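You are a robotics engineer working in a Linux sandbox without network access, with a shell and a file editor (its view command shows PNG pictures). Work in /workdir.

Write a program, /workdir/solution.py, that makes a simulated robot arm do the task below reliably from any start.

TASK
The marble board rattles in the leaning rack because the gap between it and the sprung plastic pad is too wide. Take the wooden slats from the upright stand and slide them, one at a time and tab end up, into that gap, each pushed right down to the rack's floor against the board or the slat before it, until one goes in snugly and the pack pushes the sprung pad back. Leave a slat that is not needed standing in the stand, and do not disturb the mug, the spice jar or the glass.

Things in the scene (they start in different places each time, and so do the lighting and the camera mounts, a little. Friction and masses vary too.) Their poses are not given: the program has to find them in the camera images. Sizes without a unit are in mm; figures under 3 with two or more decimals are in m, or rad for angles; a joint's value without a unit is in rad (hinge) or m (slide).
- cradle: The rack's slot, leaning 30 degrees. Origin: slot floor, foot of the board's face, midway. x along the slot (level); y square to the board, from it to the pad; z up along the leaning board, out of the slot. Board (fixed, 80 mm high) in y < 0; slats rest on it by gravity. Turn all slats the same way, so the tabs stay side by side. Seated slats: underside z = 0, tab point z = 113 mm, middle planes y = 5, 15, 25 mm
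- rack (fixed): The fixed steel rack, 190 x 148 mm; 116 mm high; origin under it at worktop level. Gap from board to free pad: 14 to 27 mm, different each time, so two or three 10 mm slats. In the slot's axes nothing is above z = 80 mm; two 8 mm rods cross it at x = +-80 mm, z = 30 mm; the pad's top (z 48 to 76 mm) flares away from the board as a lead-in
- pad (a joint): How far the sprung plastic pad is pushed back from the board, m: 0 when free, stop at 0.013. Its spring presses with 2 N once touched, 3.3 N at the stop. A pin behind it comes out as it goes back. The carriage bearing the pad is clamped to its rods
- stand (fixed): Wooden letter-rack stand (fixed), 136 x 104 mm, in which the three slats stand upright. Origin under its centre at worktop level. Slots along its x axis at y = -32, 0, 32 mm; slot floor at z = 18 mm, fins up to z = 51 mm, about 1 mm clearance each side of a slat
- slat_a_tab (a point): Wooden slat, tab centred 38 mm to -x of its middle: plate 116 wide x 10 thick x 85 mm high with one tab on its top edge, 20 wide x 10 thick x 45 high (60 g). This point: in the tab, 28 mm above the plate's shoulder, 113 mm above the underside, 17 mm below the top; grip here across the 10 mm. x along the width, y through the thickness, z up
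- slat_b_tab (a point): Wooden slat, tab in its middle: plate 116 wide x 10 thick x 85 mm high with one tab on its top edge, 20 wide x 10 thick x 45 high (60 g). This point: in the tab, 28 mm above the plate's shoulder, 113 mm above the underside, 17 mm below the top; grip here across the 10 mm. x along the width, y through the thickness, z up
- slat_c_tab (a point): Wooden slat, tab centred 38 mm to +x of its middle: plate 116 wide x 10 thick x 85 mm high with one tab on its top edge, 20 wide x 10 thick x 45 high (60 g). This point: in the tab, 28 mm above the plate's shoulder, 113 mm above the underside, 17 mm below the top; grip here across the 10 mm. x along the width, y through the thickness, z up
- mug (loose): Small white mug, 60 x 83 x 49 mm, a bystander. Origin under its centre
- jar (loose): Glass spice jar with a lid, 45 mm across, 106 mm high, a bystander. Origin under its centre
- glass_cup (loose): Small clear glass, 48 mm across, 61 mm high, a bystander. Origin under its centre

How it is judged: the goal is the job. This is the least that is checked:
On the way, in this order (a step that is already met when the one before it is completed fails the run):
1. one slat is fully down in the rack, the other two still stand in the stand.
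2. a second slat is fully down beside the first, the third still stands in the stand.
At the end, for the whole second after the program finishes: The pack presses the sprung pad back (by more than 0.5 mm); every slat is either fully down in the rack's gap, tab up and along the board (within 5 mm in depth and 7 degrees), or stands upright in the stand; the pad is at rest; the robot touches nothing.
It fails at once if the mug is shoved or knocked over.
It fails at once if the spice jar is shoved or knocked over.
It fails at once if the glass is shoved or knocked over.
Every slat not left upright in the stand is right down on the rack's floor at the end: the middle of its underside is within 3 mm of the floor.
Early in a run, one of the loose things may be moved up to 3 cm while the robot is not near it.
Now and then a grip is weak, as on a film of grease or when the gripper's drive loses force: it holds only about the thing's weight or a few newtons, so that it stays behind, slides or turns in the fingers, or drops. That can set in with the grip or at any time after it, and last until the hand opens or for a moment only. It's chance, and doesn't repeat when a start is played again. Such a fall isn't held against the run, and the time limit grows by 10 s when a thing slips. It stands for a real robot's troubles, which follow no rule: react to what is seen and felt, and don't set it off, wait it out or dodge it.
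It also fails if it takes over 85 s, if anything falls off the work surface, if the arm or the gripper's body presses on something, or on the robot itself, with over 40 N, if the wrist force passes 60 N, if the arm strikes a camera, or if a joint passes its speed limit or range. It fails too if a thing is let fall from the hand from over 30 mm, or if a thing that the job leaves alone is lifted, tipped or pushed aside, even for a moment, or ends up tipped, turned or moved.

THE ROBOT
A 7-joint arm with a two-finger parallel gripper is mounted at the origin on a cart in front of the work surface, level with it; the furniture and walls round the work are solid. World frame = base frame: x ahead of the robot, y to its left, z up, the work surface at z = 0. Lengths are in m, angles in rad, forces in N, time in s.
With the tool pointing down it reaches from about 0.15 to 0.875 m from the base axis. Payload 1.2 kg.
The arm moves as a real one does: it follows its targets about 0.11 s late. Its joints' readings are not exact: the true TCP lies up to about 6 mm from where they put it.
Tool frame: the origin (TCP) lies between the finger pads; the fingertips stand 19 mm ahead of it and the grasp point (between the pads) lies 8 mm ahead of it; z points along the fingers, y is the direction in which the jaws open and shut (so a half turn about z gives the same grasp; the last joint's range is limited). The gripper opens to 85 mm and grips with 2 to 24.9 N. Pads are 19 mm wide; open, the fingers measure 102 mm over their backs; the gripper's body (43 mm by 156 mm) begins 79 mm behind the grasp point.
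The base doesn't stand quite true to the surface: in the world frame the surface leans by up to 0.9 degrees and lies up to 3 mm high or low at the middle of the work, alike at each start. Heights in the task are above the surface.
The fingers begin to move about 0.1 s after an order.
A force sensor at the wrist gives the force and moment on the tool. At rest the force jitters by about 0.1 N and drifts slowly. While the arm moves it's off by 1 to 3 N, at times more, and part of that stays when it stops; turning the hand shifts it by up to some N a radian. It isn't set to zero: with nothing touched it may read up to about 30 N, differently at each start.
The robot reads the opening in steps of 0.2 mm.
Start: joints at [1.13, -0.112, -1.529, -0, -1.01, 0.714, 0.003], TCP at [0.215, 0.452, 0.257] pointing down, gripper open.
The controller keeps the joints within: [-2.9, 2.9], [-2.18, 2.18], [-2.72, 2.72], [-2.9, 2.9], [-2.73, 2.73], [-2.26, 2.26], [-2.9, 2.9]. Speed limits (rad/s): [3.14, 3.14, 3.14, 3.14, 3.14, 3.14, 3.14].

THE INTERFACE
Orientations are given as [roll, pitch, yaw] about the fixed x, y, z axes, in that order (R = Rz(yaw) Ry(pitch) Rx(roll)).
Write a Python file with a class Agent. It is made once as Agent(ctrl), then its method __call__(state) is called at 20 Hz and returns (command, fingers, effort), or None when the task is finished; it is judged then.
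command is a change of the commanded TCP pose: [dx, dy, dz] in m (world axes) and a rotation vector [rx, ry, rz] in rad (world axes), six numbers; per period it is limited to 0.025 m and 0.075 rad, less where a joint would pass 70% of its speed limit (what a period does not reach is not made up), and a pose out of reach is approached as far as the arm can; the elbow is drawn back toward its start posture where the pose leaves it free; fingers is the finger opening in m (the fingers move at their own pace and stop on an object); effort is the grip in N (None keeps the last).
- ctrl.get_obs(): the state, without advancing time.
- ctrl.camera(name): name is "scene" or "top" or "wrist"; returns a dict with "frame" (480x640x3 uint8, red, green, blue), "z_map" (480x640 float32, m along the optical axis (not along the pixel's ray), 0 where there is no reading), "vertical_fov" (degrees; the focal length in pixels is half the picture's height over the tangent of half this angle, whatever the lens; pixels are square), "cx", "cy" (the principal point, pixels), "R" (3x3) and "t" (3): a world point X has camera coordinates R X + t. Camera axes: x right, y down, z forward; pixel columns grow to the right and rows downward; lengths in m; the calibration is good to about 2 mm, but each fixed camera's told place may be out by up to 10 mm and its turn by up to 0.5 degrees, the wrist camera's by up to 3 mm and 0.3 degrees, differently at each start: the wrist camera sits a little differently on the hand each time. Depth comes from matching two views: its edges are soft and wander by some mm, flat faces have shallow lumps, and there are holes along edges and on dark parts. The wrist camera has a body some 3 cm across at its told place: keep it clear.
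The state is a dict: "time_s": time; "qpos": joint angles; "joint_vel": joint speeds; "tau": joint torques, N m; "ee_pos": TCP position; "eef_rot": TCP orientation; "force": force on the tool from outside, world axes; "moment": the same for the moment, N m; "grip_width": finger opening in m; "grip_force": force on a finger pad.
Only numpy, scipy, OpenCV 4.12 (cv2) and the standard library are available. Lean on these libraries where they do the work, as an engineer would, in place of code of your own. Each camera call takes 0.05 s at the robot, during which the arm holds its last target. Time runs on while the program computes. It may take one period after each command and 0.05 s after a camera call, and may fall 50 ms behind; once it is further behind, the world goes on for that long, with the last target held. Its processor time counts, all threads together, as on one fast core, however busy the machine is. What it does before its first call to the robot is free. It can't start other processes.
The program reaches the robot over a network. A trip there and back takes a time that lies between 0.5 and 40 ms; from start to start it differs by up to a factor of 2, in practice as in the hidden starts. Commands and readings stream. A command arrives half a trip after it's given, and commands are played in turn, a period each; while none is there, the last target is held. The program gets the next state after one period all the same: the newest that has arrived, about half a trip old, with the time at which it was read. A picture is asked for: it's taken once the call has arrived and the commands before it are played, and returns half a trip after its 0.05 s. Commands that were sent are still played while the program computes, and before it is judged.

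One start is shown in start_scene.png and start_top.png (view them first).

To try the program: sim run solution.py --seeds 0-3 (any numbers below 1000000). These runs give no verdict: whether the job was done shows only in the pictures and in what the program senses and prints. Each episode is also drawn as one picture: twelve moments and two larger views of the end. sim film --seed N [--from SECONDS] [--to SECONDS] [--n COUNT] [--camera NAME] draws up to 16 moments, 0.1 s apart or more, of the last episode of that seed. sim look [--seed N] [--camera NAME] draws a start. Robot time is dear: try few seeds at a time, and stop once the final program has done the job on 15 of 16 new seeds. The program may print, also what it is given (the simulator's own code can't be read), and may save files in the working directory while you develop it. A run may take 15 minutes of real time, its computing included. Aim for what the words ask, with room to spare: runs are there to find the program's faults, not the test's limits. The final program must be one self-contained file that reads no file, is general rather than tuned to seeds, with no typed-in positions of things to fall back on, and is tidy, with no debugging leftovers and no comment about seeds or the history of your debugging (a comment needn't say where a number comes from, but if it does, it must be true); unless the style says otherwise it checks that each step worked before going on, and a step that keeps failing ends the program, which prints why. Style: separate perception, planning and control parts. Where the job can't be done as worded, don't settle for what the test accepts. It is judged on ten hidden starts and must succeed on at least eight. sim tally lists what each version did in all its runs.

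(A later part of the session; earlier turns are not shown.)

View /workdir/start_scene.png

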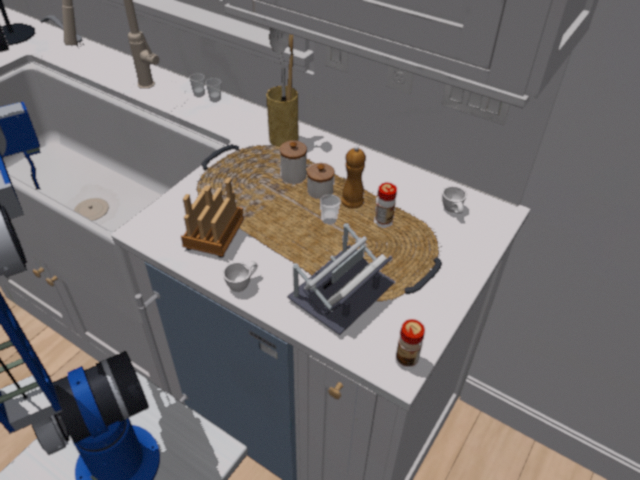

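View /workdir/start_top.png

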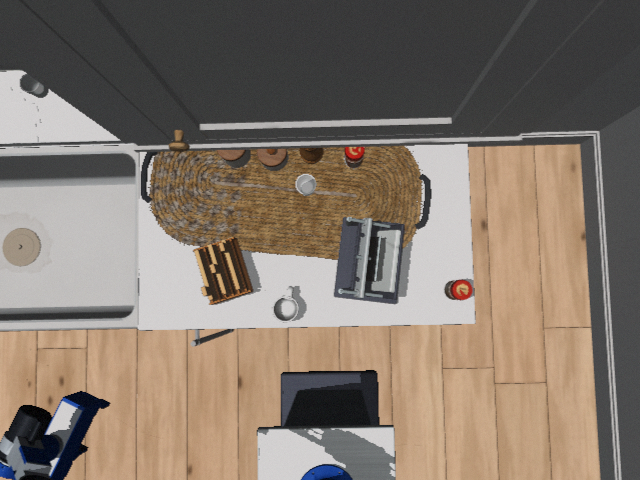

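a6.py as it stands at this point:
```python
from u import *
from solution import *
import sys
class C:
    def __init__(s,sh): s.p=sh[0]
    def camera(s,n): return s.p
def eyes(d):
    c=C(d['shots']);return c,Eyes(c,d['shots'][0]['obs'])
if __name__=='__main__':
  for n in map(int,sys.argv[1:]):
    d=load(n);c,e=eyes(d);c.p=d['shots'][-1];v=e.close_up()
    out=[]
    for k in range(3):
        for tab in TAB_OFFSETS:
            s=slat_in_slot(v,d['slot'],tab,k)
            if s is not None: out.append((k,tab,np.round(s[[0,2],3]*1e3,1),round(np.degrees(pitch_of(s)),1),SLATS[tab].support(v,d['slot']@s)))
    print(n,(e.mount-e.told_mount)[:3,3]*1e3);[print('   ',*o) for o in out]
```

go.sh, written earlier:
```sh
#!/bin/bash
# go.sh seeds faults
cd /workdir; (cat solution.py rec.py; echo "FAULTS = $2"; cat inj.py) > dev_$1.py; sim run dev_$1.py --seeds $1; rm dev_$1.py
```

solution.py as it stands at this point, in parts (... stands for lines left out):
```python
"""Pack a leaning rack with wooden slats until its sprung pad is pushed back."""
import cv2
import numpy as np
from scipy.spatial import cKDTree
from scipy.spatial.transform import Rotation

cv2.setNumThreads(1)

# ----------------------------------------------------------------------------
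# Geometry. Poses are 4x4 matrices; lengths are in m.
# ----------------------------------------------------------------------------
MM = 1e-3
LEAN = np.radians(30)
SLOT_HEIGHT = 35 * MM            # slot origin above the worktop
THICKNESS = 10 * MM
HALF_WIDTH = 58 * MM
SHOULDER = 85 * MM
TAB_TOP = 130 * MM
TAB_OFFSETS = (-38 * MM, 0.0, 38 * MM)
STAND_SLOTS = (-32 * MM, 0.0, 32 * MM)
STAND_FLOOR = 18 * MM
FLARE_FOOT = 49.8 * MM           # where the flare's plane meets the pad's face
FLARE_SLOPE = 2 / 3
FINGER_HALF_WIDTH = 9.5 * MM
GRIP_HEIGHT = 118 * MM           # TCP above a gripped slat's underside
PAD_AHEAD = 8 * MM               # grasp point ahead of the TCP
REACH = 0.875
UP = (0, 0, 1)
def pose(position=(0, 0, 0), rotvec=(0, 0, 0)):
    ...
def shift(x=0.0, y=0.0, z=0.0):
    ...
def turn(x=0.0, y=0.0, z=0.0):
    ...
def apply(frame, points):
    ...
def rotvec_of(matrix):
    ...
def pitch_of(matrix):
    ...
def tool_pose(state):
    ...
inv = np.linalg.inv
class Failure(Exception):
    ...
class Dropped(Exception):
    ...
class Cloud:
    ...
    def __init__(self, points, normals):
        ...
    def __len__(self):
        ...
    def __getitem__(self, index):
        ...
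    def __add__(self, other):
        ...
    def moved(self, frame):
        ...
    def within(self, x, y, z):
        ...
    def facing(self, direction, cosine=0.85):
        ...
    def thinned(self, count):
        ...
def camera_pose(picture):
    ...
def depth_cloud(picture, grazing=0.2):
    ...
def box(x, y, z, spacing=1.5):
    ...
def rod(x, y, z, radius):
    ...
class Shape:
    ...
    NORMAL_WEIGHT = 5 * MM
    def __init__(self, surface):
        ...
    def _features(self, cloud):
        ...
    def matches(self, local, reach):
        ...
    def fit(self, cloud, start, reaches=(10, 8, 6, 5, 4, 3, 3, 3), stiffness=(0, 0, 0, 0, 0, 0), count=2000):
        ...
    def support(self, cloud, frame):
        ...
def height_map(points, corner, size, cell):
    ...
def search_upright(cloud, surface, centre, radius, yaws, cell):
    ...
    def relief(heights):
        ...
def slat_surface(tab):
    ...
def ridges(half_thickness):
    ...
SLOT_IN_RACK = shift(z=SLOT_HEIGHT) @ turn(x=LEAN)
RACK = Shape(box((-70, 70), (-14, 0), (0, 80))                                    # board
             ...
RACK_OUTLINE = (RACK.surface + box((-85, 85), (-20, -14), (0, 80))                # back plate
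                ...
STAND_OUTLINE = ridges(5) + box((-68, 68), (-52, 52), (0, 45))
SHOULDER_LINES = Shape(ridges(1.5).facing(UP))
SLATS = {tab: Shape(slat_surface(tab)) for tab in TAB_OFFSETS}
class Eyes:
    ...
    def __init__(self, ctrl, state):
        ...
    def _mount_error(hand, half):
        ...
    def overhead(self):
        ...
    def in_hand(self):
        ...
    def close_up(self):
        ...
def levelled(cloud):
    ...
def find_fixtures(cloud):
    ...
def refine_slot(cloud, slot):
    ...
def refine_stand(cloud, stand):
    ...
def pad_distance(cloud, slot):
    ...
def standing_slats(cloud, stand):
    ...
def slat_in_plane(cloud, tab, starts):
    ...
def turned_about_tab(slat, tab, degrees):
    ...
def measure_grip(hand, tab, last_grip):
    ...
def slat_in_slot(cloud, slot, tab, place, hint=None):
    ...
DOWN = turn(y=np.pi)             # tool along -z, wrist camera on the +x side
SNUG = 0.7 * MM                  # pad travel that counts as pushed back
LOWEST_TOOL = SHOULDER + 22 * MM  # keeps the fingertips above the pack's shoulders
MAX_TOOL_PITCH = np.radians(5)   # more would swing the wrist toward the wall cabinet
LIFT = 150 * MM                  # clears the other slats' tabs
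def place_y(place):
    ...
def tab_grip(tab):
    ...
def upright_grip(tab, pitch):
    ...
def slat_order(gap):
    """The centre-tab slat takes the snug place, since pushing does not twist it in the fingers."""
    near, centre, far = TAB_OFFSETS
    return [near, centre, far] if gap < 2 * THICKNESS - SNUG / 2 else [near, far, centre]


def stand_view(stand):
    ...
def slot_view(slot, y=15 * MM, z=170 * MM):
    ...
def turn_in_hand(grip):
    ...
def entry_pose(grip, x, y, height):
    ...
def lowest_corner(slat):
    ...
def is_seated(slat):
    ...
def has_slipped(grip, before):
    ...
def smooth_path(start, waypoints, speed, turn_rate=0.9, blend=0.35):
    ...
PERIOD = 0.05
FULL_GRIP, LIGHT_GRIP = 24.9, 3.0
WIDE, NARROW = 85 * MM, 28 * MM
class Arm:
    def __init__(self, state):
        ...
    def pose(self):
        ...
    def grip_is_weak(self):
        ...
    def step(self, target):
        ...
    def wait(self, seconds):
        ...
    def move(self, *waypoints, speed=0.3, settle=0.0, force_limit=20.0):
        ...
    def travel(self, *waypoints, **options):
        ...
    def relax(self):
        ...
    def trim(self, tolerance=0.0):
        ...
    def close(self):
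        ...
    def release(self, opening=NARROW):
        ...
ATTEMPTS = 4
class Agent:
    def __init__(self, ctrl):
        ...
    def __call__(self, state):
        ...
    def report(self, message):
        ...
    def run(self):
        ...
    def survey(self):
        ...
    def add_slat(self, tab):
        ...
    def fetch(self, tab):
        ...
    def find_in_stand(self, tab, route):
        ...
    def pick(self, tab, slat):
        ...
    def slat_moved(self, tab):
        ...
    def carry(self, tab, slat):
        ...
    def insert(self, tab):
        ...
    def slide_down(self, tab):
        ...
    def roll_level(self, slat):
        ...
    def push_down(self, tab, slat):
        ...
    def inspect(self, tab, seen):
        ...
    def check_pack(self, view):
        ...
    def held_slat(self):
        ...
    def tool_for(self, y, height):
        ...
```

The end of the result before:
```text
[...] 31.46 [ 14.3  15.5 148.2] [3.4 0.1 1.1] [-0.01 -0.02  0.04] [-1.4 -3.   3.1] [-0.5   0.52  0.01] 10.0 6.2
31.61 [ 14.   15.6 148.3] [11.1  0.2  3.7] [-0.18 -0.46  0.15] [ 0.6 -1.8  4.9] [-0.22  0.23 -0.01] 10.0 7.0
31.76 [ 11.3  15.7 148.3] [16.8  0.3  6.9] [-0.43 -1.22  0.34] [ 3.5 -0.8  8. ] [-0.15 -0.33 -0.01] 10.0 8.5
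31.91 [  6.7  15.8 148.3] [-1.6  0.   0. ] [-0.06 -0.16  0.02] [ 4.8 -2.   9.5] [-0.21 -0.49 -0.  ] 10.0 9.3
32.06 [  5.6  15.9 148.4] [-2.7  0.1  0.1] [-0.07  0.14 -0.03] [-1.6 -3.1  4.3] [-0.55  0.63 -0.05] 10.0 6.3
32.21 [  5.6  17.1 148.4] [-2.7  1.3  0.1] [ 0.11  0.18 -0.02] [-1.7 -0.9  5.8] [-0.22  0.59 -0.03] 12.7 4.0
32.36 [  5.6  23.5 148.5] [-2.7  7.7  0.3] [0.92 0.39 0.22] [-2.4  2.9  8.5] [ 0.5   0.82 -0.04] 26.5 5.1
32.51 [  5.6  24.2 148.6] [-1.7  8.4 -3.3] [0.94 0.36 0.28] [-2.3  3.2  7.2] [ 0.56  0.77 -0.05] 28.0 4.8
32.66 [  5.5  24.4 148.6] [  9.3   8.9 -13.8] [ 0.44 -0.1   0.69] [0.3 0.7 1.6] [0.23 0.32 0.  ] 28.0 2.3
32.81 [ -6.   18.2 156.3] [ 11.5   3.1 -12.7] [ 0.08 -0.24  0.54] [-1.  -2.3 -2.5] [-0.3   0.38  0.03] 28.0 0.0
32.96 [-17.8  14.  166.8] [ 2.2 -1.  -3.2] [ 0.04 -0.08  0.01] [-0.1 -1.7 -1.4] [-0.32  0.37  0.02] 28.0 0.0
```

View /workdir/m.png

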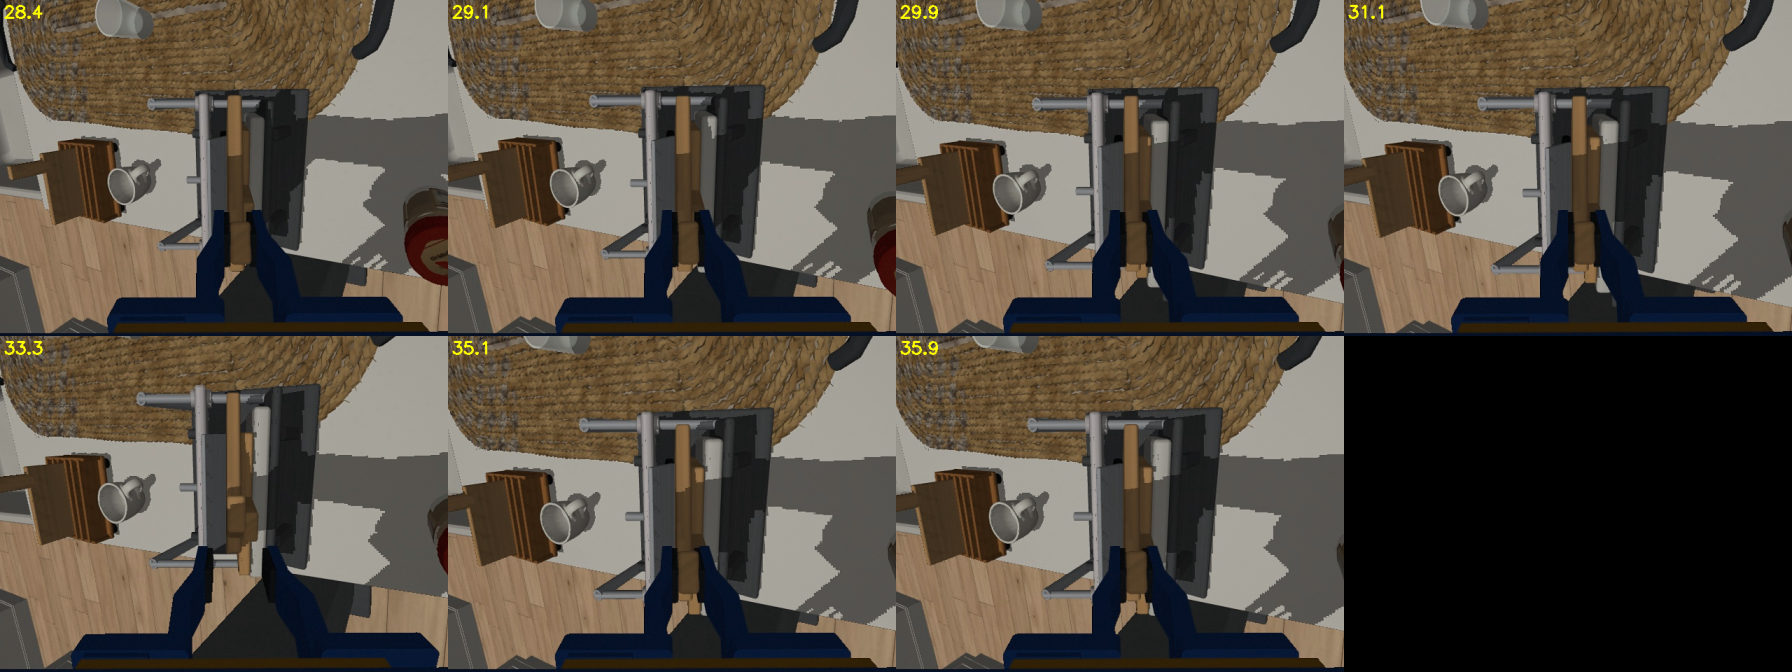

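```bash
cd /workdir; python3 - <<'E'
s=open('solution.py').read()
def rep(a,b):
    global s
    assert s.count(a)==1,(a,s.count(a))
    s=s.replace(a,b)
rep('''    """The centre-tab slat takes the snug place, since pushing does not twist it in the fingers."""''','''    """The centre-tab slat goes in last: pushing does not twist it, and its tab would be in the way of a roll."""''')
rep("gap < 2 * THICKNESS - SNUG / 2","gap < 2 * (THICKNESS - SNUG)")
open('solution.py','w').write(s)
E
./go.sh 29 "[('carry',2,0.7,'shake',20)]; slat_order=lambda g:[-.038,.038,0.]"; sed -n '/^# Planning/,$p' solution.py
```

```text
seed 29: ran (35.39 s, 0.8 s of it while the program computed)
  peaks (forces smoothed over 0.04 s; joint_speed as a share of its limit): {'wrist_N': 8.01, 'joint_speed': 0.4}
  printed:
      4.9 s: the gap is 14.4 mm
     18.8 s: slat 1 is seated; the pad is 0.1 mm back
    inject shake 24.46
     25.9 s: the slat moved in the fingers: held at 119 mm, turned -9 degrees
     27.6 s: the slat moved in the fingers: held at 123 mm, turned -14 degrees
     33.8 s: slat 2 is seated; the pad is 5.7 mm back
     33.8 s: done
    saved r032_8847
    grip 0.0:0 8.7:25 17.6:0 22.9:25 24.5:2 25.5:25 27.2:11 27.3:3 27.3:25 31.3:3 32.3:25 32.4:0
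seed 29 drawn, picture: /workdir/pics/film_37_29.png
1 run
# Planning
# ----------------------------------------------------------------------------
DOWN = turn(y=np.pi)             # tool along -z, wrist camera on the +x side
SNUG = 0.7 * MM                  # pad travel that counts as pushed back
LOWEST_TOOL = SHOULDER + 22 * MM  # keeps the fingertips above the pack's shoulders
MAX_TOOL_PITCH = np.radians(5)   # more would swing the wrist toward the wall cabinet
LIFT = 150 * MM                  # clears the other slats' tabs


def place_y(place):
    return (place + 0.5) * THICKNESS


def tab_grip(tab):
    """Tool pose in the slat's frame for a grip across the tab's thickness."""
    return shift(tab, 0, GRIP_HEIGHT) @ DOWN


def upright_grip(tab, pitch):
    """A grip on a slat turned by `pitch` that leaves the tool within its pitch limit."""
    if abs(pitch) < MAX_TOOL_PITCH:
        return tab_grip(tab)
    return tab_grip(tab) @ shift(z=PAD_AHEAD) @ turn(y=-pitch) @ shift(z=-PAD_AHEAD)


def slat_order(gap):
    """The centre-tab slat goes in last: pushing does not twist it, and its tab would be in the way of a roll."""
    near, centre, far = TAB_OFFSETS
    return [near, centre, far] if gap < 2 * (THICKNESS - SNUG) else [near, far, centre]


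def stand_view(stand):
    return stand @ shift(x=-40 * MM, z=200 * MM) @ DOWN


def slot_view(slot, y=15 * MM, z=170 * MM):
    return slot @ shift(-20 * MM, y, z) @ DOWN


def turn_in_hand(grip):
    """The slat's turn in its own plane when the tool points straight down the slot."""
    return pitch_of(DOWN @ inv(grip))


def entry_pose(grip, x, y, height):
    """Slat pose in the slot's frame with its lowest corner at `height`.

    The tool makes up for a small turn in the fingers. A slat that has swung further goes in as it hangs.
    """
    pitch = turn_in_hand(grip)
    if abs(pitch) < MAX_TOOL_PITCH:
        return shift(x, y, height)
    corner = np.sign(pitch) * HALF_WIDTH
    inset = np.sign(pitch) * np.clip(34 * MM * np.tan(abs(pitch)) - 10 * MM, 0, 12 * MM)  # to clear the rod
    return shift(corner - inset, y, height) @ turn(y=pitch) @ shift(x=-corner)


def lowest_corner(slat):
    return apply(slat, np.array([[-HALF_WIDTH, 0, 0], [HALF_WIDTH, 0, 0]]))[:, 2].min()


def is_seated(slat):
    lean, pitch, _ = np.degrees(np.abs(rotvec_of(slat)))
    return slat[2, 3] < 1.8 * MM and pitch < 2 and lean < 3.5


def has_slipped(grip, before):
    change = inv(before) @ grip
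    return np.linalg.norm(change[:3, 3]) > 2 * MM or abs(pitch_of(change)) > np.radians(2)


def smooth_path(start, waypoints, speed, turn_rate=0.9, blend=0.35):
    """Tool targets, one a period, along straight legs whose ends and corners are blended."""
    knots = np.array([np.r_[w[:3, 3], rotvec_of(w @ inv(start))] for w in [start, *waypoints]])
    legs = np.diff(knots, axis=0)
    durations = np.maximum(np.linalg.norm(legs[:, :3], axis=1) / speed, np.linalg.norm(legs[:, 3:], axis=1) / turn_rate)
    times = np.r_[0, np.cumsum(durations + 1e-3)]
    window = np.hanning(round(blend / PERIOD) + 2)[1:-1]
    ticks = np.arange(2 - len(window), times[-1] / PERIOD + len(window)) * PERIOD
    samples = np.column_stack([np.convolve(np.interp(ticks, times, column), window / window.sum(), "valid")
                               for column in knots.T])
    return [pose(sample[:3], sample[3:]) @ turn(*rotvec_of(start)) for sample in samples]


# ----------------------------------------------------------------------------
# Control. Motions are generators that yield one command a period.
# ----------------------------------------------------------------------------
PERIOD = 0.05
FULL_GRIP, LIGHT_GRIP = 24.9, 3.0
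WIDE, NARROW = 85 * MM, 28 * MM


class Arm:
    def __init__(self, state):
        self.state = state
        self.target = tool_pose(state)
        self.opening, self.effort = WIDE, FULL_GRIP
        self.holding = False

    @property
    def pose(self):
        return tool_pose(self.state)

    @property
    def grip_is_weak(self):
        return self.state["grip_force"] < 0.75 * self.effort

    def step(self, target):
        command = np.r_[target[:3, 3] - self.target[:3, 3], rotvec_of(target @ inv(self.target))]
        self.target = target
        yield command, self.opening, self.effort
        if self.holding and self.state["grip_width"] < THICKNESS / 2:
            raise Dropped

    def wait(self, seconds):
        for _ in range(round(seconds / PERIOD)):
            yield from self.step(self.target)

    def move(self, *waypoints, speed=0.3, settle=0.0, force_limit=20.0):
        """Follow the waypoints. Returns False if contact, felt at the wrist, stopped the move."""
        unloaded = self.state["force"]
        targets = smooth_path(self.target, waypoints, speed)
        pressed = 0
        for target in targets + targets[-1:] * round(settle / PERIOD):
            pressed = pressed + 1 if np.linalg.norm(self.state["force"] - unloaded) > force_limit else 0
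            if pressed == 2:
                yield from self.relax()
                return False
            yield from self.step(target)
        return True

    def travel(self, *waypoints, **options):
        """A move that should touch nothing."""
        if not (yield from self.move(*waypoints, **options)):
            raise Failure("the arm ran into something")

    def relax(self):
        """Stop pressing: bring the target back to where the arm is."""
        yield from self.step(self.pose)
        yield from self.wait(0.15)

    def trim(self, tolerance=0.0):
        """At rest and untouched, take the reported pose as the origin of further commands."""
        error = inv(self.target) @ self.pose
        if np.linalg.norm(error[:3, 3]) + 0.2 * np.linalg.norm(rotvec_of(error)) > tolerance:
            self.target = self.pose

    def close(self):
        """Close the fingers. Returns whether they hold something as thick as a slat."""
        self.opening, self.effort = 0.0, FULL_GRIP
        yield from self.wait(0.3)
        for _ in range(20):
            if self.state["grip_force"] > 1:
                break
            yield from self.wait(PERIOD)
        yield from self.wait(0.1)
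        self.holding = abs(self.state["grip_width"] - THICKNESS) < 2.5 * MM
        return self.holding

    def release(self, opening=NARROW):
        self.holding, self.opening, self.effort = False, opening, FULL_GRIP
        yield from self.wait(0.35)


# ----------------------------------------------------------------------------
# The job
# ----------------------------------------------------------------------------
ATTEMPTS = 4


class Agent:
    def __init__(self, ctrl):
        self.ctrl = ctrl
        self.arm = Arm(ctrl.get_obs())
        self.eyes = self.slot = self.stand = None
        self.stand_measured = False
        self.grip = None         # tool pose in the held slat's frame
        self.pack = {}           # tab offset: place along the slot of the seated slats, from the board outward
        self.job = self.run()

    def __call__(self, state):
        self.arm.state = state
        return next(self.job, None)

    def report(self, message):
        print(f"{self.arm.state['time_s']:5.1f} s: {message}")

    def run(self):
        try:
            gap = yield from self.survey()
            for tab in slat_order(gap):
                view = yield from self.add_slat(tab)
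                travel = pad_distance(view, self.slot) - gap
                self.report(f"slat {len(self.pack)} is seated; the pad is {travel / MM:.1f} mm back")
                if travel > SNUG:
                    self.check_pack(view)
                    self.report("done")
                    return
            raise Failure("all the slats are in and the pad is still free")
        except Failure as failure:
            self.report(f"stopped: {failure}")

    def survey(self):
        """Find the rack and the stand. Returns the gap between the board and the free pad."""
        arm = self.arm
        yield from arm.wait(0.2)
        self.eyes = Eyes(self.ctrl, arm.state)
        self.slot, self.stand = find_fixtures(self.eyes.overhead())
        yield from arm.travel(self.stand @ shift(z=240 * MM) @ DOWN, slot_view(self.slot, y=70 * MM),
                              speed=0.35, settle=0.4)
        oblique = self.eyes.close_up()
        self.slot = refine_slot(oblique, self.slot)
        yield from arm.travel(slot_view(self.slot), settle=0.8)
        arm.trim()
        straight = self.eyes.close_up()
        self.slot = refine_slot(oblique + straight, self.slot)
        gap = pad_distance(straight, self.slot)
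        self.report(f"the gap is {gap / MM:.1f} mm")
        return gap

    def add_slat(self, tab):
        """Move one slat from the stand into the pack. Returns a view of the result."""
        seen = yield from self.fetch(tab)
        for _ in range(ATTEMPTS):
            view, slat = yield from self.inspect(tab, seen)
            if slat is None:
                raise Failure("the slat has fallen outside the rack, where it cannot be gripped by its tab")
            if is_seated(slat):
                self.pack[tab] = slat[0, 3]
                return view
            self.report(f"the slat stands {slat[2, 3] / MM:.1f} mm high; pushing it down")
            seen = yield from self.push_down(tab, slat)
        raise Failure("a slat will not go down to the rack's floor")

    def fetch(self, tab):
        """Take the slat to the rack. Returns its pose in the slot when let go, or None if it fell there."""
        arm = self.arm
        route = [self.slot @ shift(0, 40 * MM, 200 * MM) @ DOWN]
        for _ in range(ATTEMPTS):
            slat = yield from self.find_in_stand(tab, route)
            try:
                if (yield from self.pick(tab, slat)):
                    yield from self.carry(tab, slat)
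                    return (yield from self.insert(tab))
                self.report("the grip is not sound; gripping again")
            except Dropped:
                self.report("the slat slipped out of the fingers")
            yield from arm.release()
            to_slot, to_stand = (np.linalg.norm((arm.pose - frame)[:2, 3]) for frame in (self.slot, self.stand))
            if to_slot < to_stand:
                return None
            route = [shift(z=max(0.0, 190 * MM - arm.target[2, 3])) @ arm.target]
        raise Failure("cannot get a sound grip on the slat")

    def find_in_stand(self, tab, route):
        arm = self.arm
        arm.opening = WIDE
        yield from arm.travel(*route, stand_view(self.stand), speed=0.35, settle=0.4)
        arm.trim(tolerance=6 * MM)
        view = self.eyes.close_up()
        if not self.stand_measured:
            self.stand, self.stand_measured = refine_stand(view, self.stand), True
        slats = standing_slats(view, self.stand)
        if set(slats) != set(TAB_OFFSETS) - set(self.pack):
            raise Failure("a slat that should be standing in the stand is not")
        return slats[tab]

    def pick(self, tab, slat):
        """Grip the tab and start the lift. Returns False, with the slat set down, if the grip is not sound."""
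        arm = self.arm
        on_tab = slat @ tab_grip(tab)
        arm.opening = NARROW
        reached = yield from arm.move(on_tab @ shift(z=-50 * MM), on_tab, speed=0.12, settle=0.25, force_limit=10)
        if not (reached and (yield from arm.close())):
            return False
        self.grip = measure_grip(self.eyes.in_hand(), tab, tab_grip(tab))
        yield from arm.move(on_tab @ shift(z=-18 * MM), speed=0.08, settle=0.15)
        if not self.slat_moved(tab) and not arm.grip_is_weak:
            return True
        yield from arm.move(on_tab @ shift(z=-4 * MM), speed=0.06, settle=0.1, force_limit=6)
        return False

    def slat_moved(self, tab):
        """Measure the grip again and say whether the slat has moved in the fingers."""
        before, self.grip = self.grip, measure_grip(self.eyes.in_hand(), tab, self.grip)
        moved = has_slipped(self.grip, before)
        if moved:
            self.report(f"the slat moved in the fingers: held at {self.grip[2, 3] / MM:.0f} mm, "
                        f"turned {np.degrees(turn_in_hand(self.grip)):.0f} degrees")
        return moved

    def carry(self, tab, slat):
        over_pad = self.slot @ shift(0, place_y(len(self.pack)) + 35 * MM, 125 * MM)
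        yield from self.arm.travel(slat @ shift(z=LIFT) @ tab_grip(tab), over_pad @ tab_grip(tab), speed=0.3)

    def insert(self, tab):
        """Enter the gap clear of the pack, close up to it and slide down. Returns the slat's pose in the slot."""
        arm, y = self.arm, place_y(len(self.pack))
        for clearance in (2.5 * MM, 4.5 * MM, 1.5 * MM, 3.5 * MM):
            over_gap = (y + clearance + 1 * MM, 93 * MM)
            slipping = self.slat_moved(tab)
            yield from arm.travel(self.tool_for(*over_gap), speed=0.12)
            if slipping and self.slat_moved(tab):
                yield from arm.travel(self.tool_for(*over_gap), speed=0.12)
            yield from arm.move(self.tool_for(y + clearance, 77 * MM), self.tool_for(y + 0.3 * MM, 68 * MM),
                                speed=0.05, settle=0.1, force_limit=8)
            self.slat_moved(tab)
            if lowest_corner(self.held_slat()) < 74 * MM:
                return (yield from self.slide_down(tab))
            self.report("the slat missed the gap")
        raise Failure("the slat will not enter the gap")

    def slide_down(self, tab):
        """Slide the slat to the floor, watching it in the fingers, and let go. Returns its pose in the slot."""
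        arm, y = self.arm, place_y(len(self.pack)) + 0.3 * MM
        for height, speed, force_limit in ((45, 0.04, 14), (25, 0.05, 14), (6, 0.05, 14), (-4, 0.015, 7)):
            if height * MM > lowest_corner(self.held_slat()):
                continue
            free = yield from arm.move(self.tool_for(y, height * MM), speed=speed, force_limit=force_limit,
                                       settle=0.2 if height < 0 else 0)
            held_at = self.grip[2, 3]
            slid_home = self.slat_moved(tab) and lowest_corner(self.held_slat()) < 1 * MM
            pushed_back = self.grip[2, 3] < min(held_at - 2 * MM, GRIP_HEIGHT - 8 * MM)
            if not free or slid_home or pushed_back:
                break
        yield from arm.relax()
        slat = self.held_slat()
        if abs(pitch_of(slat)) > MAX_TOOL_PITCH and lowest_corner(slat) < 5 * MM:
            slat = yield from self.roll_level(slat)
        yield from arm.release()
        return slat

    def roll_level(self, slat):
        """Roll a slat that stands on a corner on to its underside, letting it pivot in a light grip."""
        arm = self.arm
        pivot = (self.grip @ shift(z=PAD_AHEAD))[:, 3]
        corner = shift(x=np.sign(pitch_of(slat)) * HALF_WIDTH)
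        poses = [slat @ corner @ turn(y=-pitch_of(slat) * share) @ inv(corner) for share in np.linspace(0.2, 1, 5)]
        arm.effort = LIGHT_GRIP
        yield from arm.move(*(shift(*(self.slot @ (p - slat) @ pivot)[:3]) @ arm.target for p in poses),
                            speed=0.06, settle=0.15, force_limit=8)
        return poses[-1]

    def push_down(self, tab, slat):
        """Grip a slat that stands high in the slot and slide it down. Returns its last known pose."""
        arm = self.arm
        grip = upright_grip(tab, pitch_of(slat))
        on_tab = self.slot @ slat @ grip
        reached = yield from arm.move(on_tab @ shift(z=-45 * MM), on_tab, speed=0.1, settle=0.25, force_limit=8)
        try:
            if reached and (yield from arm.close()):
                self.grip = measure_grip(self.eyes.in_hand(), tab, grip)
                return (yield from self.slide_down(tab))
        except Dropped:
            self.report("the slat slipped out of the fingers")
        yield from arm.release()
        return slat

    def inspect(self, tab, seen):
        """Back the open hand out of the slot and find the slat there. Returns the view and the slat's pose."""
        arm = self.arm
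        height = 170 * MM + (0 if seen is None else max(0, seen[2, 3]))
        here = inv(self.slot) @ arm.target
        clear = self.slot @ shift(z=max(0, height - 12 * MM - here[2, 3])) @ here
        yield from arm.travel(clear, slot_view(self.slot, z=height), speed=0.15, settle=0.3)
        view = self.eyes.close_up()
        return view, slat_in_slot(view, self.slot, tab, len(self.pack), seen)

    def check_pack(self, view):
        for place, tab in enumerate(self.pack):
            slat = slat_in_slot(view, self.slot, tab, place)
            if slat is None or not is_seated(slat):
                raise Failure(f"slat {place + 1} is no longer seated")

    def held_slat(self):
        """Pose of the held slat in the slot's frame."""
        return inv(self.slot) @ self.arm.pose @ inv(self.grip)

    def tool_for(self, y, height):
        """Tool pose that puts the held slat at `y` in the slot with its lowest corner at `height`."""
        x = np.clip(np.mean(list(self.pack.values()) or 0.0), -8 * MM, 8 * MM)  # in line with the pack
        tool = entry_pose(self.grip, x, y, height) @ self.grip
        tool[2, 3] = max(tool[2, 3], LOWEST_TOOL)
        return self.slot @ tool
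```

```bash
cd /workdir; python3 - <<'E'
s=open('solution.py').read()
def rep(a,b):
    global s
    assert s.count(a)==1,(a,s.count(a))
    s=s.replace(a,b)
rep('''            if height * MM > lowest_corner(self.held_slat()):
                continue
''','''            present = lowest_corner(self.held_slat())
            if height * MM > present:
                continue
            lined_up = self.tool_for(y, max(present, 4 * MM))
            if abs((inv(arm.target) @ lined_up)[0, 3]) > 8 * MM:
                yield from arm.move(lined_up, speed=0.06, force_limit=force_limit)
''')
rep('''    def release(self, opening=NARROW):
        self.holding, self.opening, self.effort = False, opening, FULL_GRIP''','''    def release(self):
        self.holding, self.opening, self.effort = False, NARROW, FULL_GRIP''')
rep('"the slat has fallen outside the rack, where it cannot be gripped by its tab"','"the slat is not in the rack\'s gap, and a fallen slat cannot be picked up"')
rep('''DOWN = turn(y=np.pi)             # tool along -z, wrist camera on the +x side
SNUG = 0.7 * MM                  # pad travel that counts as pushed back
LOWEST_TOOL = SHOULDER + 22 * MM  # keeps the fingertips above the pack's shoulders
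MAX_TOOL_PITCH = np.radians(5)   # more would swing the wrist toward the wall cabinet
LIFT = 150 * MM                  # clears''','''DOWN = turn(y=np.pi)              # tool along -z, wrist camera on the +x side
SNUG = 0.7 * MM                   # pad travel that counts as pushed back
LOWEST_TOOL = SHOULDER + 22 * MM  # keeps the fingertips above the pack's shoulders
MAX_TOOL_PITCH = np.radians(5)    # more would swing the wrist toward the wall cabinet
LIFT = 150 * MM                   # clears''')
rep('''PERIOD = 0.05
FULL''','''FULL''')
rep('''MM = 1e-3
''','''MM = 1e-3
PERIOD = 0.05                    # s between commands
''')
rep('''"""Pack a leaning rack with wooden slats until its sprung pad is pushed back."""''','''"""Pack a leaning rack with wooden slats until its sprung pad is pushed back.

The top camera finds the rack and the stand roughly; the wrist camera measures them, the held slat and the
pad. A slat is known by its tab's offset, and its frame lies in the middle of its underside.
"""''')
rep('''# tab offset: place along the slot of the seated slats, from the board outward''','''# the seated slats, from the board outward: {tab offset: x in the slot}''')
open('solution.py','w').write(s)
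E
./go.sh 27 "[('slide_down',1,0.3,'shake',999),('slide_down',2,0.9,'shake',999)]"; python3 a6.py 33
```

```text
seed 27: ran (53.59 s, 0.8 s of it while the program computed)
  peaks (forces smoothed over 0.04 s; joint_speed as a share of its limit): {'wrist_N': 8.69, 'joint_speed': 0.37}
  printed:
      5.3 s: the gap is 24.4 mm
    inject shake 14.5
     15.2 s: the slat moved in the fingers: held at 119 mm, turned 9 degrees
     16.2 s: the slat moved in the fingers: held at 120 mm, turned 16 degrees
     18.8 s: the slat moved in the fingers: held at 120 mm, turned 14 degrees
     21.4 s: slat 1 is seated; the pad is -0.0 mm back
    inject shake 31.43
     32.3 s: the slat moved in the fingers: held at 118 mm, turned -12 degrees
     33.5 s: the slat moved in the fingers: held at 117 mm, turned -15 degrees
     34.7 s: the slat moved in the fingers: held at 117 mm, turned -12 degrees
     37.6 s: slat 2 is seated; the pad is 0.0 mm back
     51.9 s: slat 3 is seated; the pad is 5.6 mm back
     51.9 s: done
    saved r033_8854
    grip 0.0:0 9.2:25 14.6:2 20.1:25 20.2:0 25.7:25 31.5:2 36.0:25 36.1:0 41.7:25 50.6:1
seed 27 drawn, picture: /workdir/pics/film_38_27.png
1 run
33 [1.5737 2.8319 0.    ]
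    0 -0.038 [ 6.8 -0.5] -0.1 1352
    0 0.0 [-27.8  -1.4] -1.7 998
    1 -0.038 [-1.   1.3] -0.1 1069
    1 0.0 [0.6 1.6] -0.1 1095
    1 0.038 [-2.8 -0.5] -0.0 1355
    2 -0.038 [38.6 -0.8] 0.3 791
    2 0.0 [ 1.5 -0.3] -0.1 1114
    2 0.038 [7.8 1.7] -0.0 890
```

```bash
cd /workdir; rm -f dev.py; md5sum solution.py; sim run solution.py --seeds 1000-1015
```

```text
48f308f84f2aac5e3eb868d2bd1c6047  solution.py
seed 1000: ran (48.43 s, 0.82 s of it while the program computed)
  peaks (forces smoothed over 0.04 s; joint_speed as a share of its limit): {'wrist_N': 8.27, 'joint_speed': 0.37}
  printed:
      4.8 s: the gap is 26.6 mm
     18.6 s: slat 1 is seated; the pad is 0.0 mm back
     33.0 s: slat 2 is seated; the pad is -0.1 mm back
     45.1 s: the slat moved in the fingers: held at 114 mm, turned -0 degrees
     46.9 s: slat 3 is seated; the pad is 4.2 mm back
     46.9 s: done
seed 1001: ran (35.13 s, 0.66 s of it while the program computed)
  peaks (forces smoothed over 0.04 s; joint_speed as a share of its limit): {'wrist_N': 7.02, 'joint_speed': 0.44}
  printed:
      5.2 s: the gap is 15.1 mm
     19.3 s: slat 1 is seated; the pad is 0.0 mm back
     33.6 s: slat 2 is seated; the pad is 5.1 mm back
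     33.6 s: done
seed 1002: ran (39.6 s, 0.74 s of it while the program computed)
  peaks (forces smoothed over 0.04 s; joint_speed as a share of its limit): {'wrist_N': 7.28, 'joint_speed': 0.4}
  printed:
      5.3 s: the gap is 16.3 mm
     10.7 s: the grip is not sound; gripping again
     23.7 s: slat 1 is seated; the pad is -0.1 mm back
     38.1 s: slat 2 is seated; the pad is 3.9 mm back
     38.1 s: done
seed 1003: ran (49.79 s, 0.82 s of it while the program computed)
  peaks (forces smoothed over 0.04 s; joint_speed as a share of its limit): {'wrist_N': 8.44, 'joint_speed': 0.34}
  printed:
      5.0 s: the gap is 24.6 mm
     19.2 s: slat 1 is seated; the pad is 0.1 mm back
     34.0 s: slat 2 is seated; the pad is 0.1 mm back
     48.2 s: slat 3 is seated; the pad is 5.1 mm back
     48.2 s: done
seed 1004: ran (55.35 s, 0.8 s of it while the program computed)
  peaks (forces smoothed over 0.04 s; joint_speed as a share of its limit): {'wrist_N': 9.68, 'joint_speed': 0.36}
  printed:
      5.1 s: the gap is 24.7 mm
     12.5 s: the slat moved in the fingers: held at 120 mm, turned 5 degrees
     19.6 s: slat 1 is seated; the pad is 0.0 mm back
     24.7 s: the slat moved in the fingers: held at 119 mm, turned -4 degrees
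     25.4 s: the grip is not sound; gripping again
     39.5 s: slat 2 is seated; the pad is -0.0 mm back
     53.8 s: slat 3 is seated; the pad is 5.7 mm back
     53.8 s: done
seed 1005: ran (58.6 s, 0.83 s of it while the program computed)
  peaks (forces smoothed over 0.04 s; joint_speed as a share of its limit): {'wrist_N': 8.64, 'joint_speed': 0.38}
  printed:
      5.0 s: the gap is 24.2 mm
     18.9 s: slat 1 is seated; the pad is 0.0 mm back
     33.5 s: slat 2 is seated; the pad is -0.1 mm back
     38.2 s: the slat moved in the fingers: held at 136 mm, turned -0 degrees
     38.9 s: the grip is not sound; gripping again
     43.0 s: the slat moved in the fingers: held at 136 mm, turned -0 degrees
     43.6 s: the grip is not sound; gripping again
     57.0 s: slat 3 is seated; the pad is 5.6 mm back
     57.0 s: done
seed 1006: ran (53.36 s, 0.78 s of it while the program computed)
  peaks (forces smoothed over 0.04 s; joint_speed as a share of its limit): {'wrist_N': 8.32, 'joint_speed': 0.37}
  printed:
      5.0 s: the gap is 21.5 mm
      9.9 s: the slat slipped out of the fingers
     15.5 s: the slat moved in the fingers: held at 120 mm, turned 6 degrees
     23.3 s: slat 1 is seated; the pad is -0.0 mm back
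     37.9 s: slat 2 is seated; the pad is -0.0 mm back
     51.8 s: slat 3 is seated; the pad is 8.7 mm back
     51.8 s: done
seed 1007: ran (49.69 s, 0.79 s of it while the program computed)
  peaks (forces smoothed over 0.04 s; joint_speed as a share of its limit): {'wrist_N': 8.58, 'joint_speed': 0.4}
  printed:
      5.2 s: the gap is 25.0 mm
     19.1 s: slat 1 is seated; the pad is -0.1 mm back
     33.9 s: slat 2 is seated; the pad is 0.0 mm back
     48.1 s: slat 3 is seated; the pad is 5.0 mm back
     48.1 s: done
seed 1008: ran (34.85 s, 0.69 s of it while the program computed)
  peaks (forces smoothed over 0.04 s; joint_speed as a share of its limit): {'wrist_N': 7.34, 'joint_speed': 0.49}
  printed:
      5.4 s: the gap is 17.7 mm
     19.4 s: slat 1 is seated; the pad is 0.0 mm back
     33.3 s: slat 2 is seated; the pad is 2.5 mm back
     33.3 s: done
seed 1009: ran (34.78 s, 0.68 s of it while the program computed)
  peaks (forces smoothed over 0.04 s; joint_speed as a share of its limit): {'wrist_N': 10.76, 'joint_speed': 0.36}
  printed:
      5.0 s: the gap is 17.1 mm
     17.7 s: the slat moved in the fingers: held at 116 mm, turned -0 degrees
     19.3 s: slat 1 is seated; the pad is 0.2 mm back
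     28.0 s: the slat moved in the fingers: held at 121 mm, turned -1 degrees
     33.2 s: slat 2 is seated; the pad is 2.8 mm back
     33.2 s: done
seed 1010: ran (34.68 s, 0.72 s of it while the program computed)
  peaks (forces smoothed over 0.04 s; joint_speed as a share of its limit): {'wrist_N': 6.4, 'joint_speed': 0.37}
  printed:
      4.9 s: the gap is 16.3 mm
     18.9 s: slat 1 is seated; the pad is 0.1 mm back
     33.1 s: slat 2 is seated; the pad is 3.7 mm back
     33.1 s: done
seed 1011: ran (48.28 s, 0.82 s of it while the program computed)
  peaks (forces smoothed over 0.04 s; joint_speed as a share of its limit): {'wrist_N': 9.52, 'joint_speed': 0.38}
  printed:
      4.7 s: the gap is 21.1 mm
     18.4 s: slat 1 is seated; the pad is 0.0 mm back
     33.0 s: slat 2 is seated; the pad is 0.1 mm back
     46.7 s: slat 3 is seated; the pad is 9.2 mm back
     46.7 s: done
seed 1012: ran (34.83 s, 0.68 s of it while the program computed)
  peaks (forces smoothed over 0.04 s; joint_speed as a share of its limit): {'wrist_N': 7.98, 'joint_speed': 0.45}
  printed:
      5.2 s: the gap is 16.3 mm
     19.1 s: slat 1 is seated; the pad is 0.0 mm back
     33.3 s: slat 2 is seated; the pad is 4.1 mm back
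     33.3 s: done
seed 1013: ran (49.43 s, 0.79 s of it while the program computed)
  peaks (forces smoothed over 0.04 s; joint_speed as a share of its limit): {'wrist_N': 8.06, 'joint_speed': 0.35}
  printed:
      5.0 s: the gap is 23.7 mm
     19.0 s: slat 1 is seated; the pad is 0.1 mm back
     33.8 s: slat 2 is seated; the pad is -0.0 mm back
     47.9 s: slat 3 is seated; the pad is 6.4 mm back
     47.9 s: done
seed 1014: ran (48.57 s, 0.8 s of it while the program computed)
  peaks (forces smoothed over 0.04 s; joint_speed as a share of its limit): {'wrist_N': 7.47, 'joint_speed': 0.38}
  printed:
      4.8 s: the gap is 20.2 mm
     18.6 s: slat 1 is seated; the pad is 0.1 mm back
     33.0 s: slat 2 is seated; the pad is 0.2 mm back
     47.0 s: slat 3 is seated; the pad is 10.2 mm back
     47.0 s: done
seed 1015: ran (58.08 s, 0.88 s of it while the program computed)
  peaks (forces smoothed over 0.04 s; joint_speed as a share of its limit): {'wrist_N': 9.69, 'joint_speed': 0.4}
  printed:
      4.8 s: the gap is 25.1 mm
     18.5 s: slat 1 is seated; the pad is 0.1 mm back
     23.5 s: the slat moved in the fingers: held at 136 mm, turned -0 degrees
     24.2 s: the grip is not sound; gripping again
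     38.2 s: slat 2 is seated; the pad is 0.0 mm back
     42.8 s: the slat moved in the fingers: held at 135 mm, turned -0 degrees
     43.5 s: the grip is not sound; gripping again
     56.5 s: slat 3 is seated; the pad is 5.3 mm back
     56.5 s: done
seed 1000 drawn, picture: /workdir/pics/film_54_1000.png
seed 1001 drawn, picture: /workdir/pics/film_54_1001.png
seed 1002 drawn, picture: /workdir/pics/film_54_1002.png
seed 1003 drawn, picture: /workdir/pics/film_54_1003.png
seed 1004 drawn, picture: /workdir/pics/film_54_1004.png
seed 1005 drawn, picture: /workdir/pics/film_54_1005.png
seed 1006 drawn, picture: /workdir/pics/film_54_1006.png
seed 1007 drawn, picture: /workdir/pics/film_54_1007.png
seed 1008 drawn, picture: /workdir/pics/film_54_1008.png
seed 1009 drawn, picture: /workdir/pics/film_54_1009.png
seed 1010 drawn, picture: /workdir/pics/film_54_1010.png
seed 1011 drawn, picture: /workdir/pics/film_54_1011.png
seed 1012 drawn, picture: /workdir/pics/film_54_1012.png
seed 1013 drawn, picture: /workdir/pics/film_54_1013.png
seed 1014 drawn, picture: /workdir/pics/film_54_1014.png
seed 1015 drawn, picture: /workdir/pics/film_54_1015.png
16 run
```

```bash
cd /workdir; python3 -c "
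import cv2,numpy as np
W=[];T=[]
for s in range(1000,1016):
    im=cv2.imread(f'pics/film_54_{s}.png')
    w=im[675:1040,0:600].copy();cv2.putText(w,str(s),(5,50),0,1,(0,0,255),2);W.append(cv2.resize(w,None,fx=.8,fy=.8))
    a=im[60:200,70:240];b=im[510:650,970:1140];t=cv2.resize(np.hstack([a,b]),None,fx=1.45,fy=1.45,interpolation=cv2.INTER_CUBIC);cv2.putText(t,str(s),(5,190),0,.7,(0,0,255),2);T.append(t)
g=lambda L:np.vstack([np.hstack(L[i:i+4]) for i in range(0,16,4)])
cv2.imwrite('m.png',g(W));cv2.imwrite('m2.png',g(T))"; sim tally | tail -30; grep -n -i -E "seed|debug|open\(" solution.py; awk 'length>121' solution.py
```

View /workdir/m.png

View /workdir/m2.png

```text
versions 1-7: 16 runs
version 8, dev_12.py: 1 runs, on seeds 12; peak wrist force 2 N, highest fall 92 mm, largest shift of a thing to be left alone 11 mm
version 9, dev_13.py: 1 runs, on seeds 13; peak wrist force 9 N, highest fall 0 mm, largest shift of a thing to be left alone 0 mm
version 10, dev_3.py: 1 runs, on seeds 3; peak wrist force 6 N, highest fall 0 mm, largest shift of a thing to be left alone 0 mm
version 11, dev_5.py: 1 runs, on seeds 5; peak wrist force 2 N, highest fall 50 mm, largest shift of a thing to be left alone 0 mm
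version 12, dev_14.py: 1 runs, on seeds 14; peak wrist force 7 N, highest fall 26 mm, largest shift of a thing to be left alone 0 mm
version 13, dev.py: 12 runs, on seeds 20-31; peak wrist force 12 N, highest fall 0 mm, largest shift of a thing to be left alone 0 mm
version 14, dev.py: 1 runs, on seeds 1; peak wrist force 6 N, highest fall 0 mm, largest shift of a thing to be left alone 0 mm
version 15, dev_2.py: 1 runs, on seeds 2; peak wrist force 8 N, highest fall 0 mm, largest shift of a thing to be left alone 0 mm
version 16, dev_29.py: 1 runs, on seeds 29; peak wrist force 17 N, highest fall 0 mm, largest shift of a thing to be left alone 0 mm
version 17, dev_29.py: 1 runs, on seeds 29; peak wrist force 8 N, highest fall 0 mm, largest shift of a thing to be left alone 0 mm
version 18, dev_27.py: 1 runs, on seeds 27; peak wrist force 9 N, highest fall 0 mm, largest shift of a thing to be left alone 0 mm
version 19, solution.py as it stands: 16 runs, on seeds 1000-1015; peak wrist force 11 N, highest fall 0 mm, largest shift of a thing to be left alone 0 mm
```

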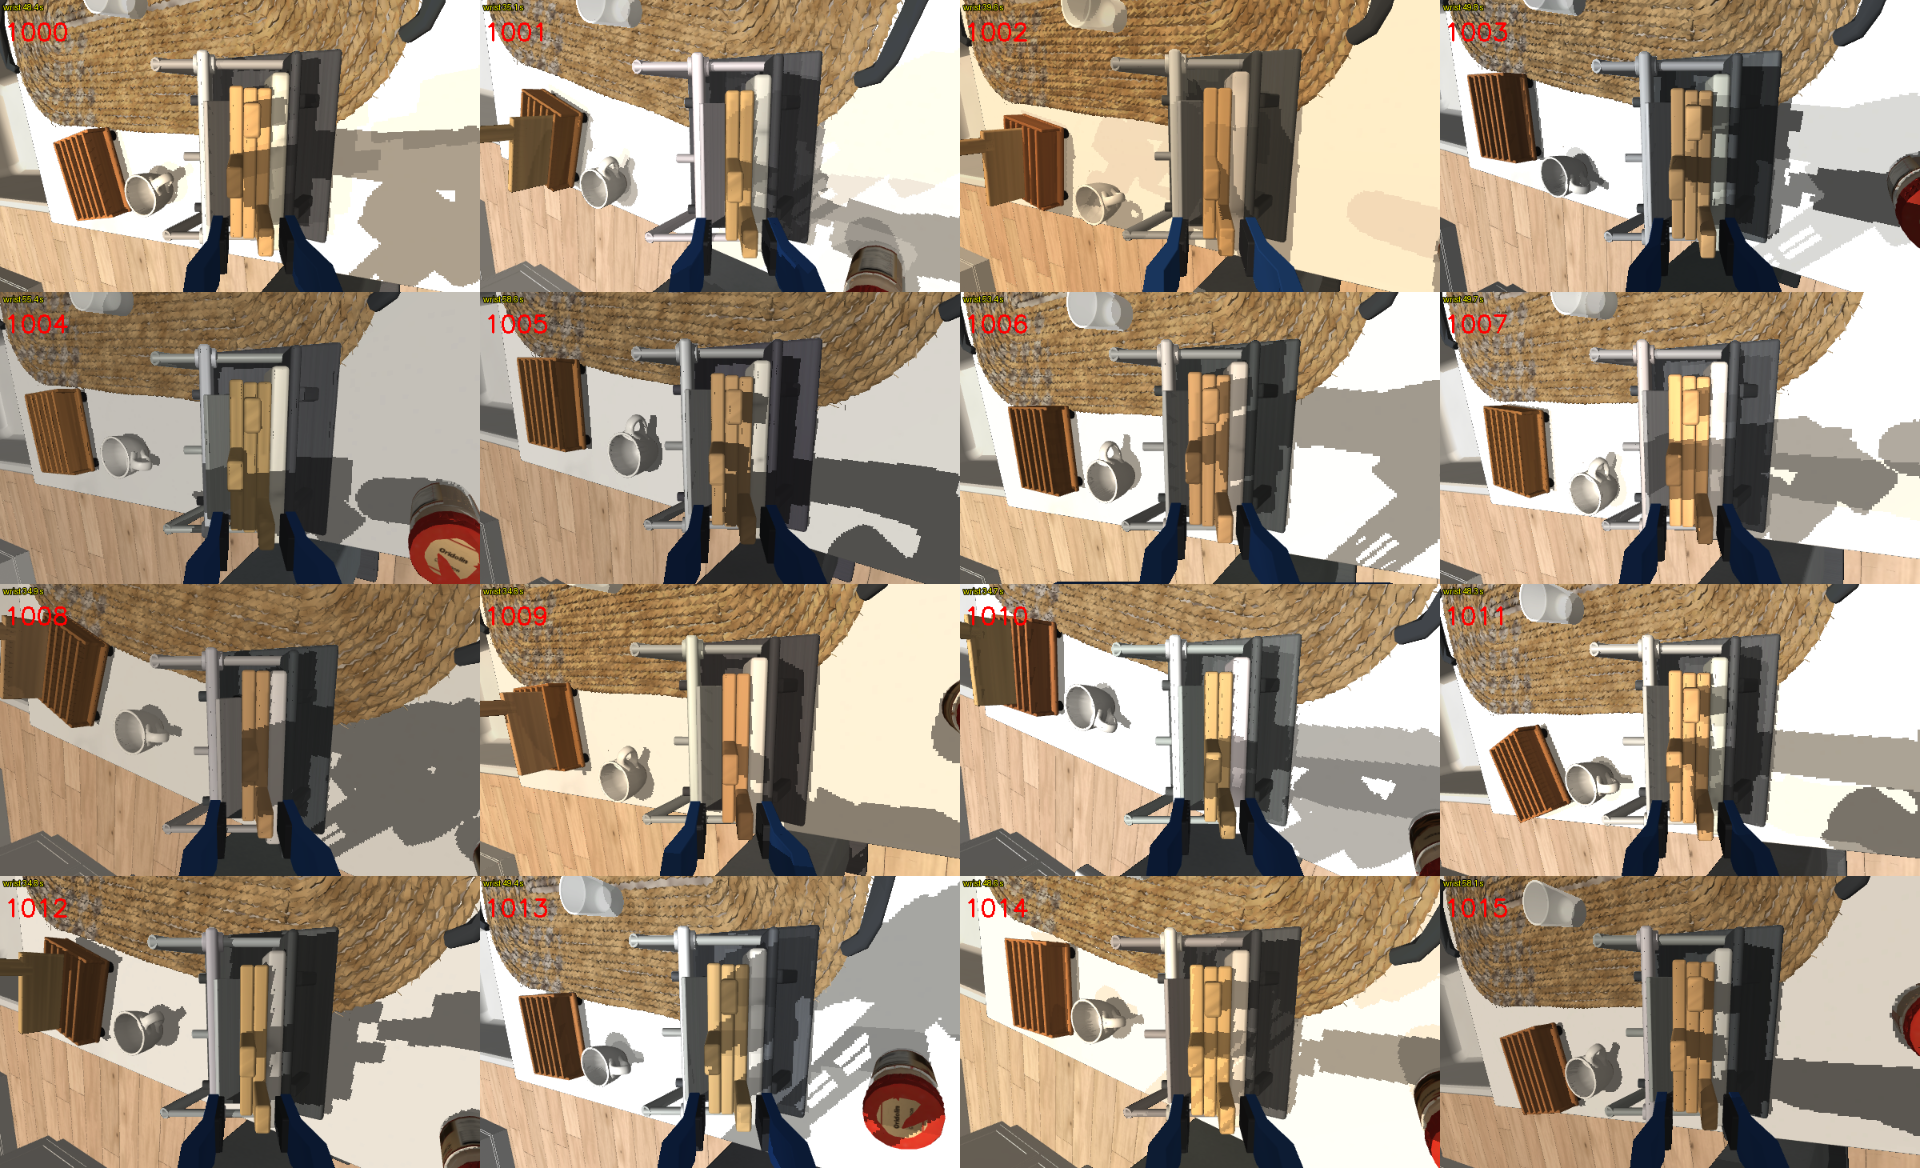

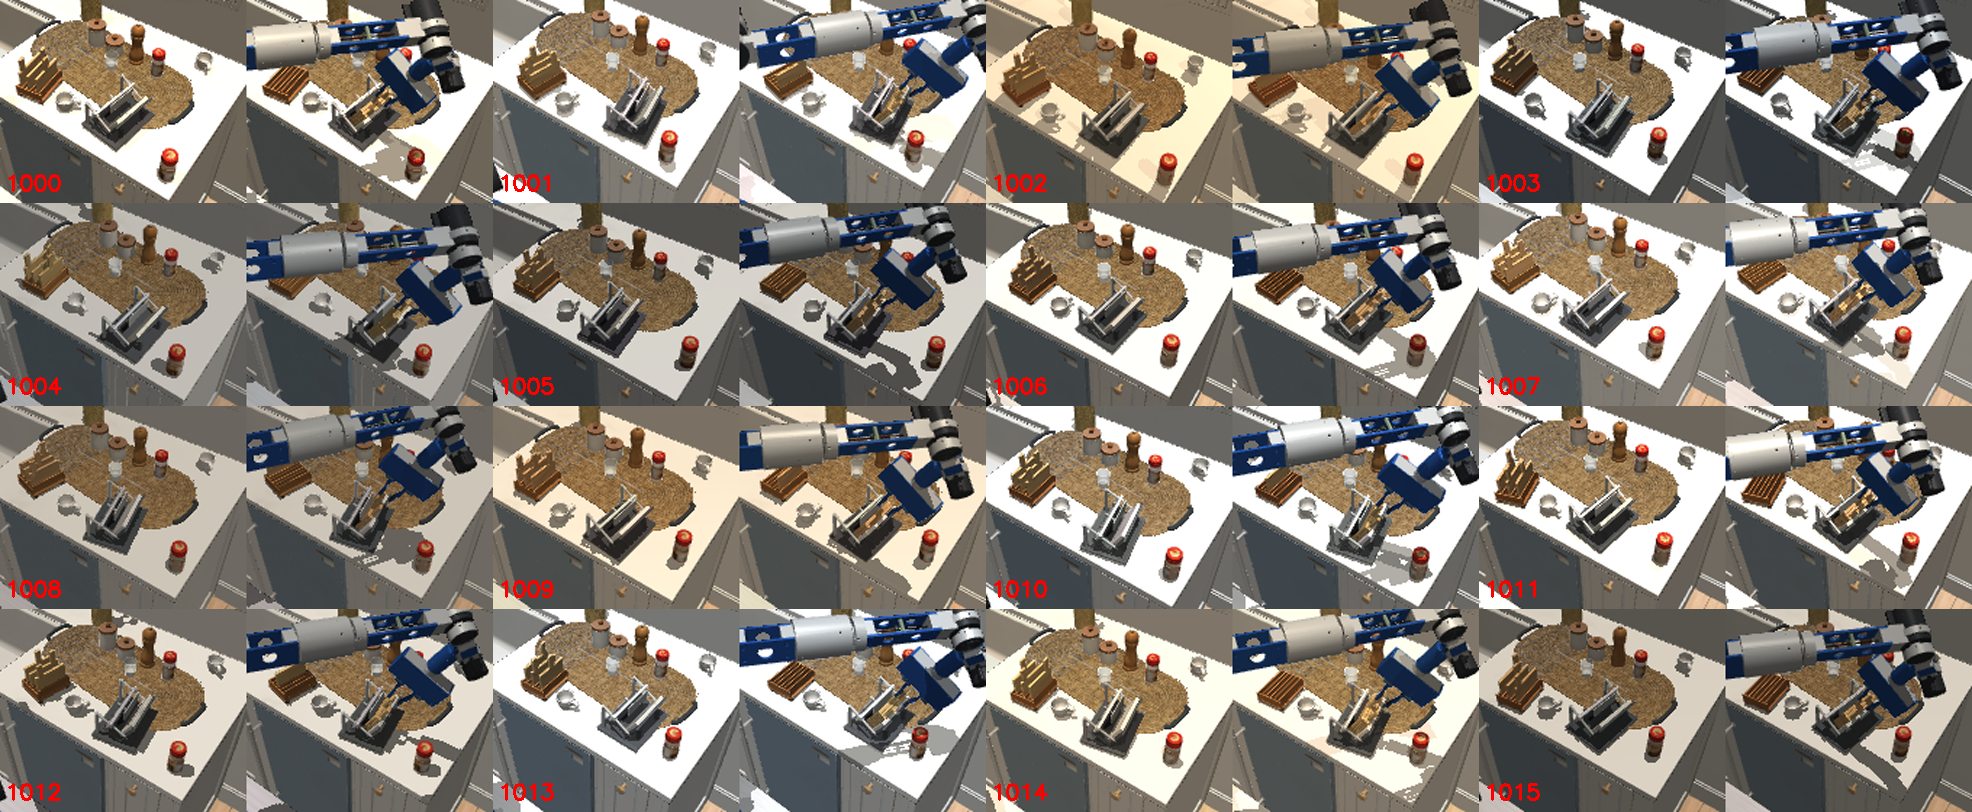

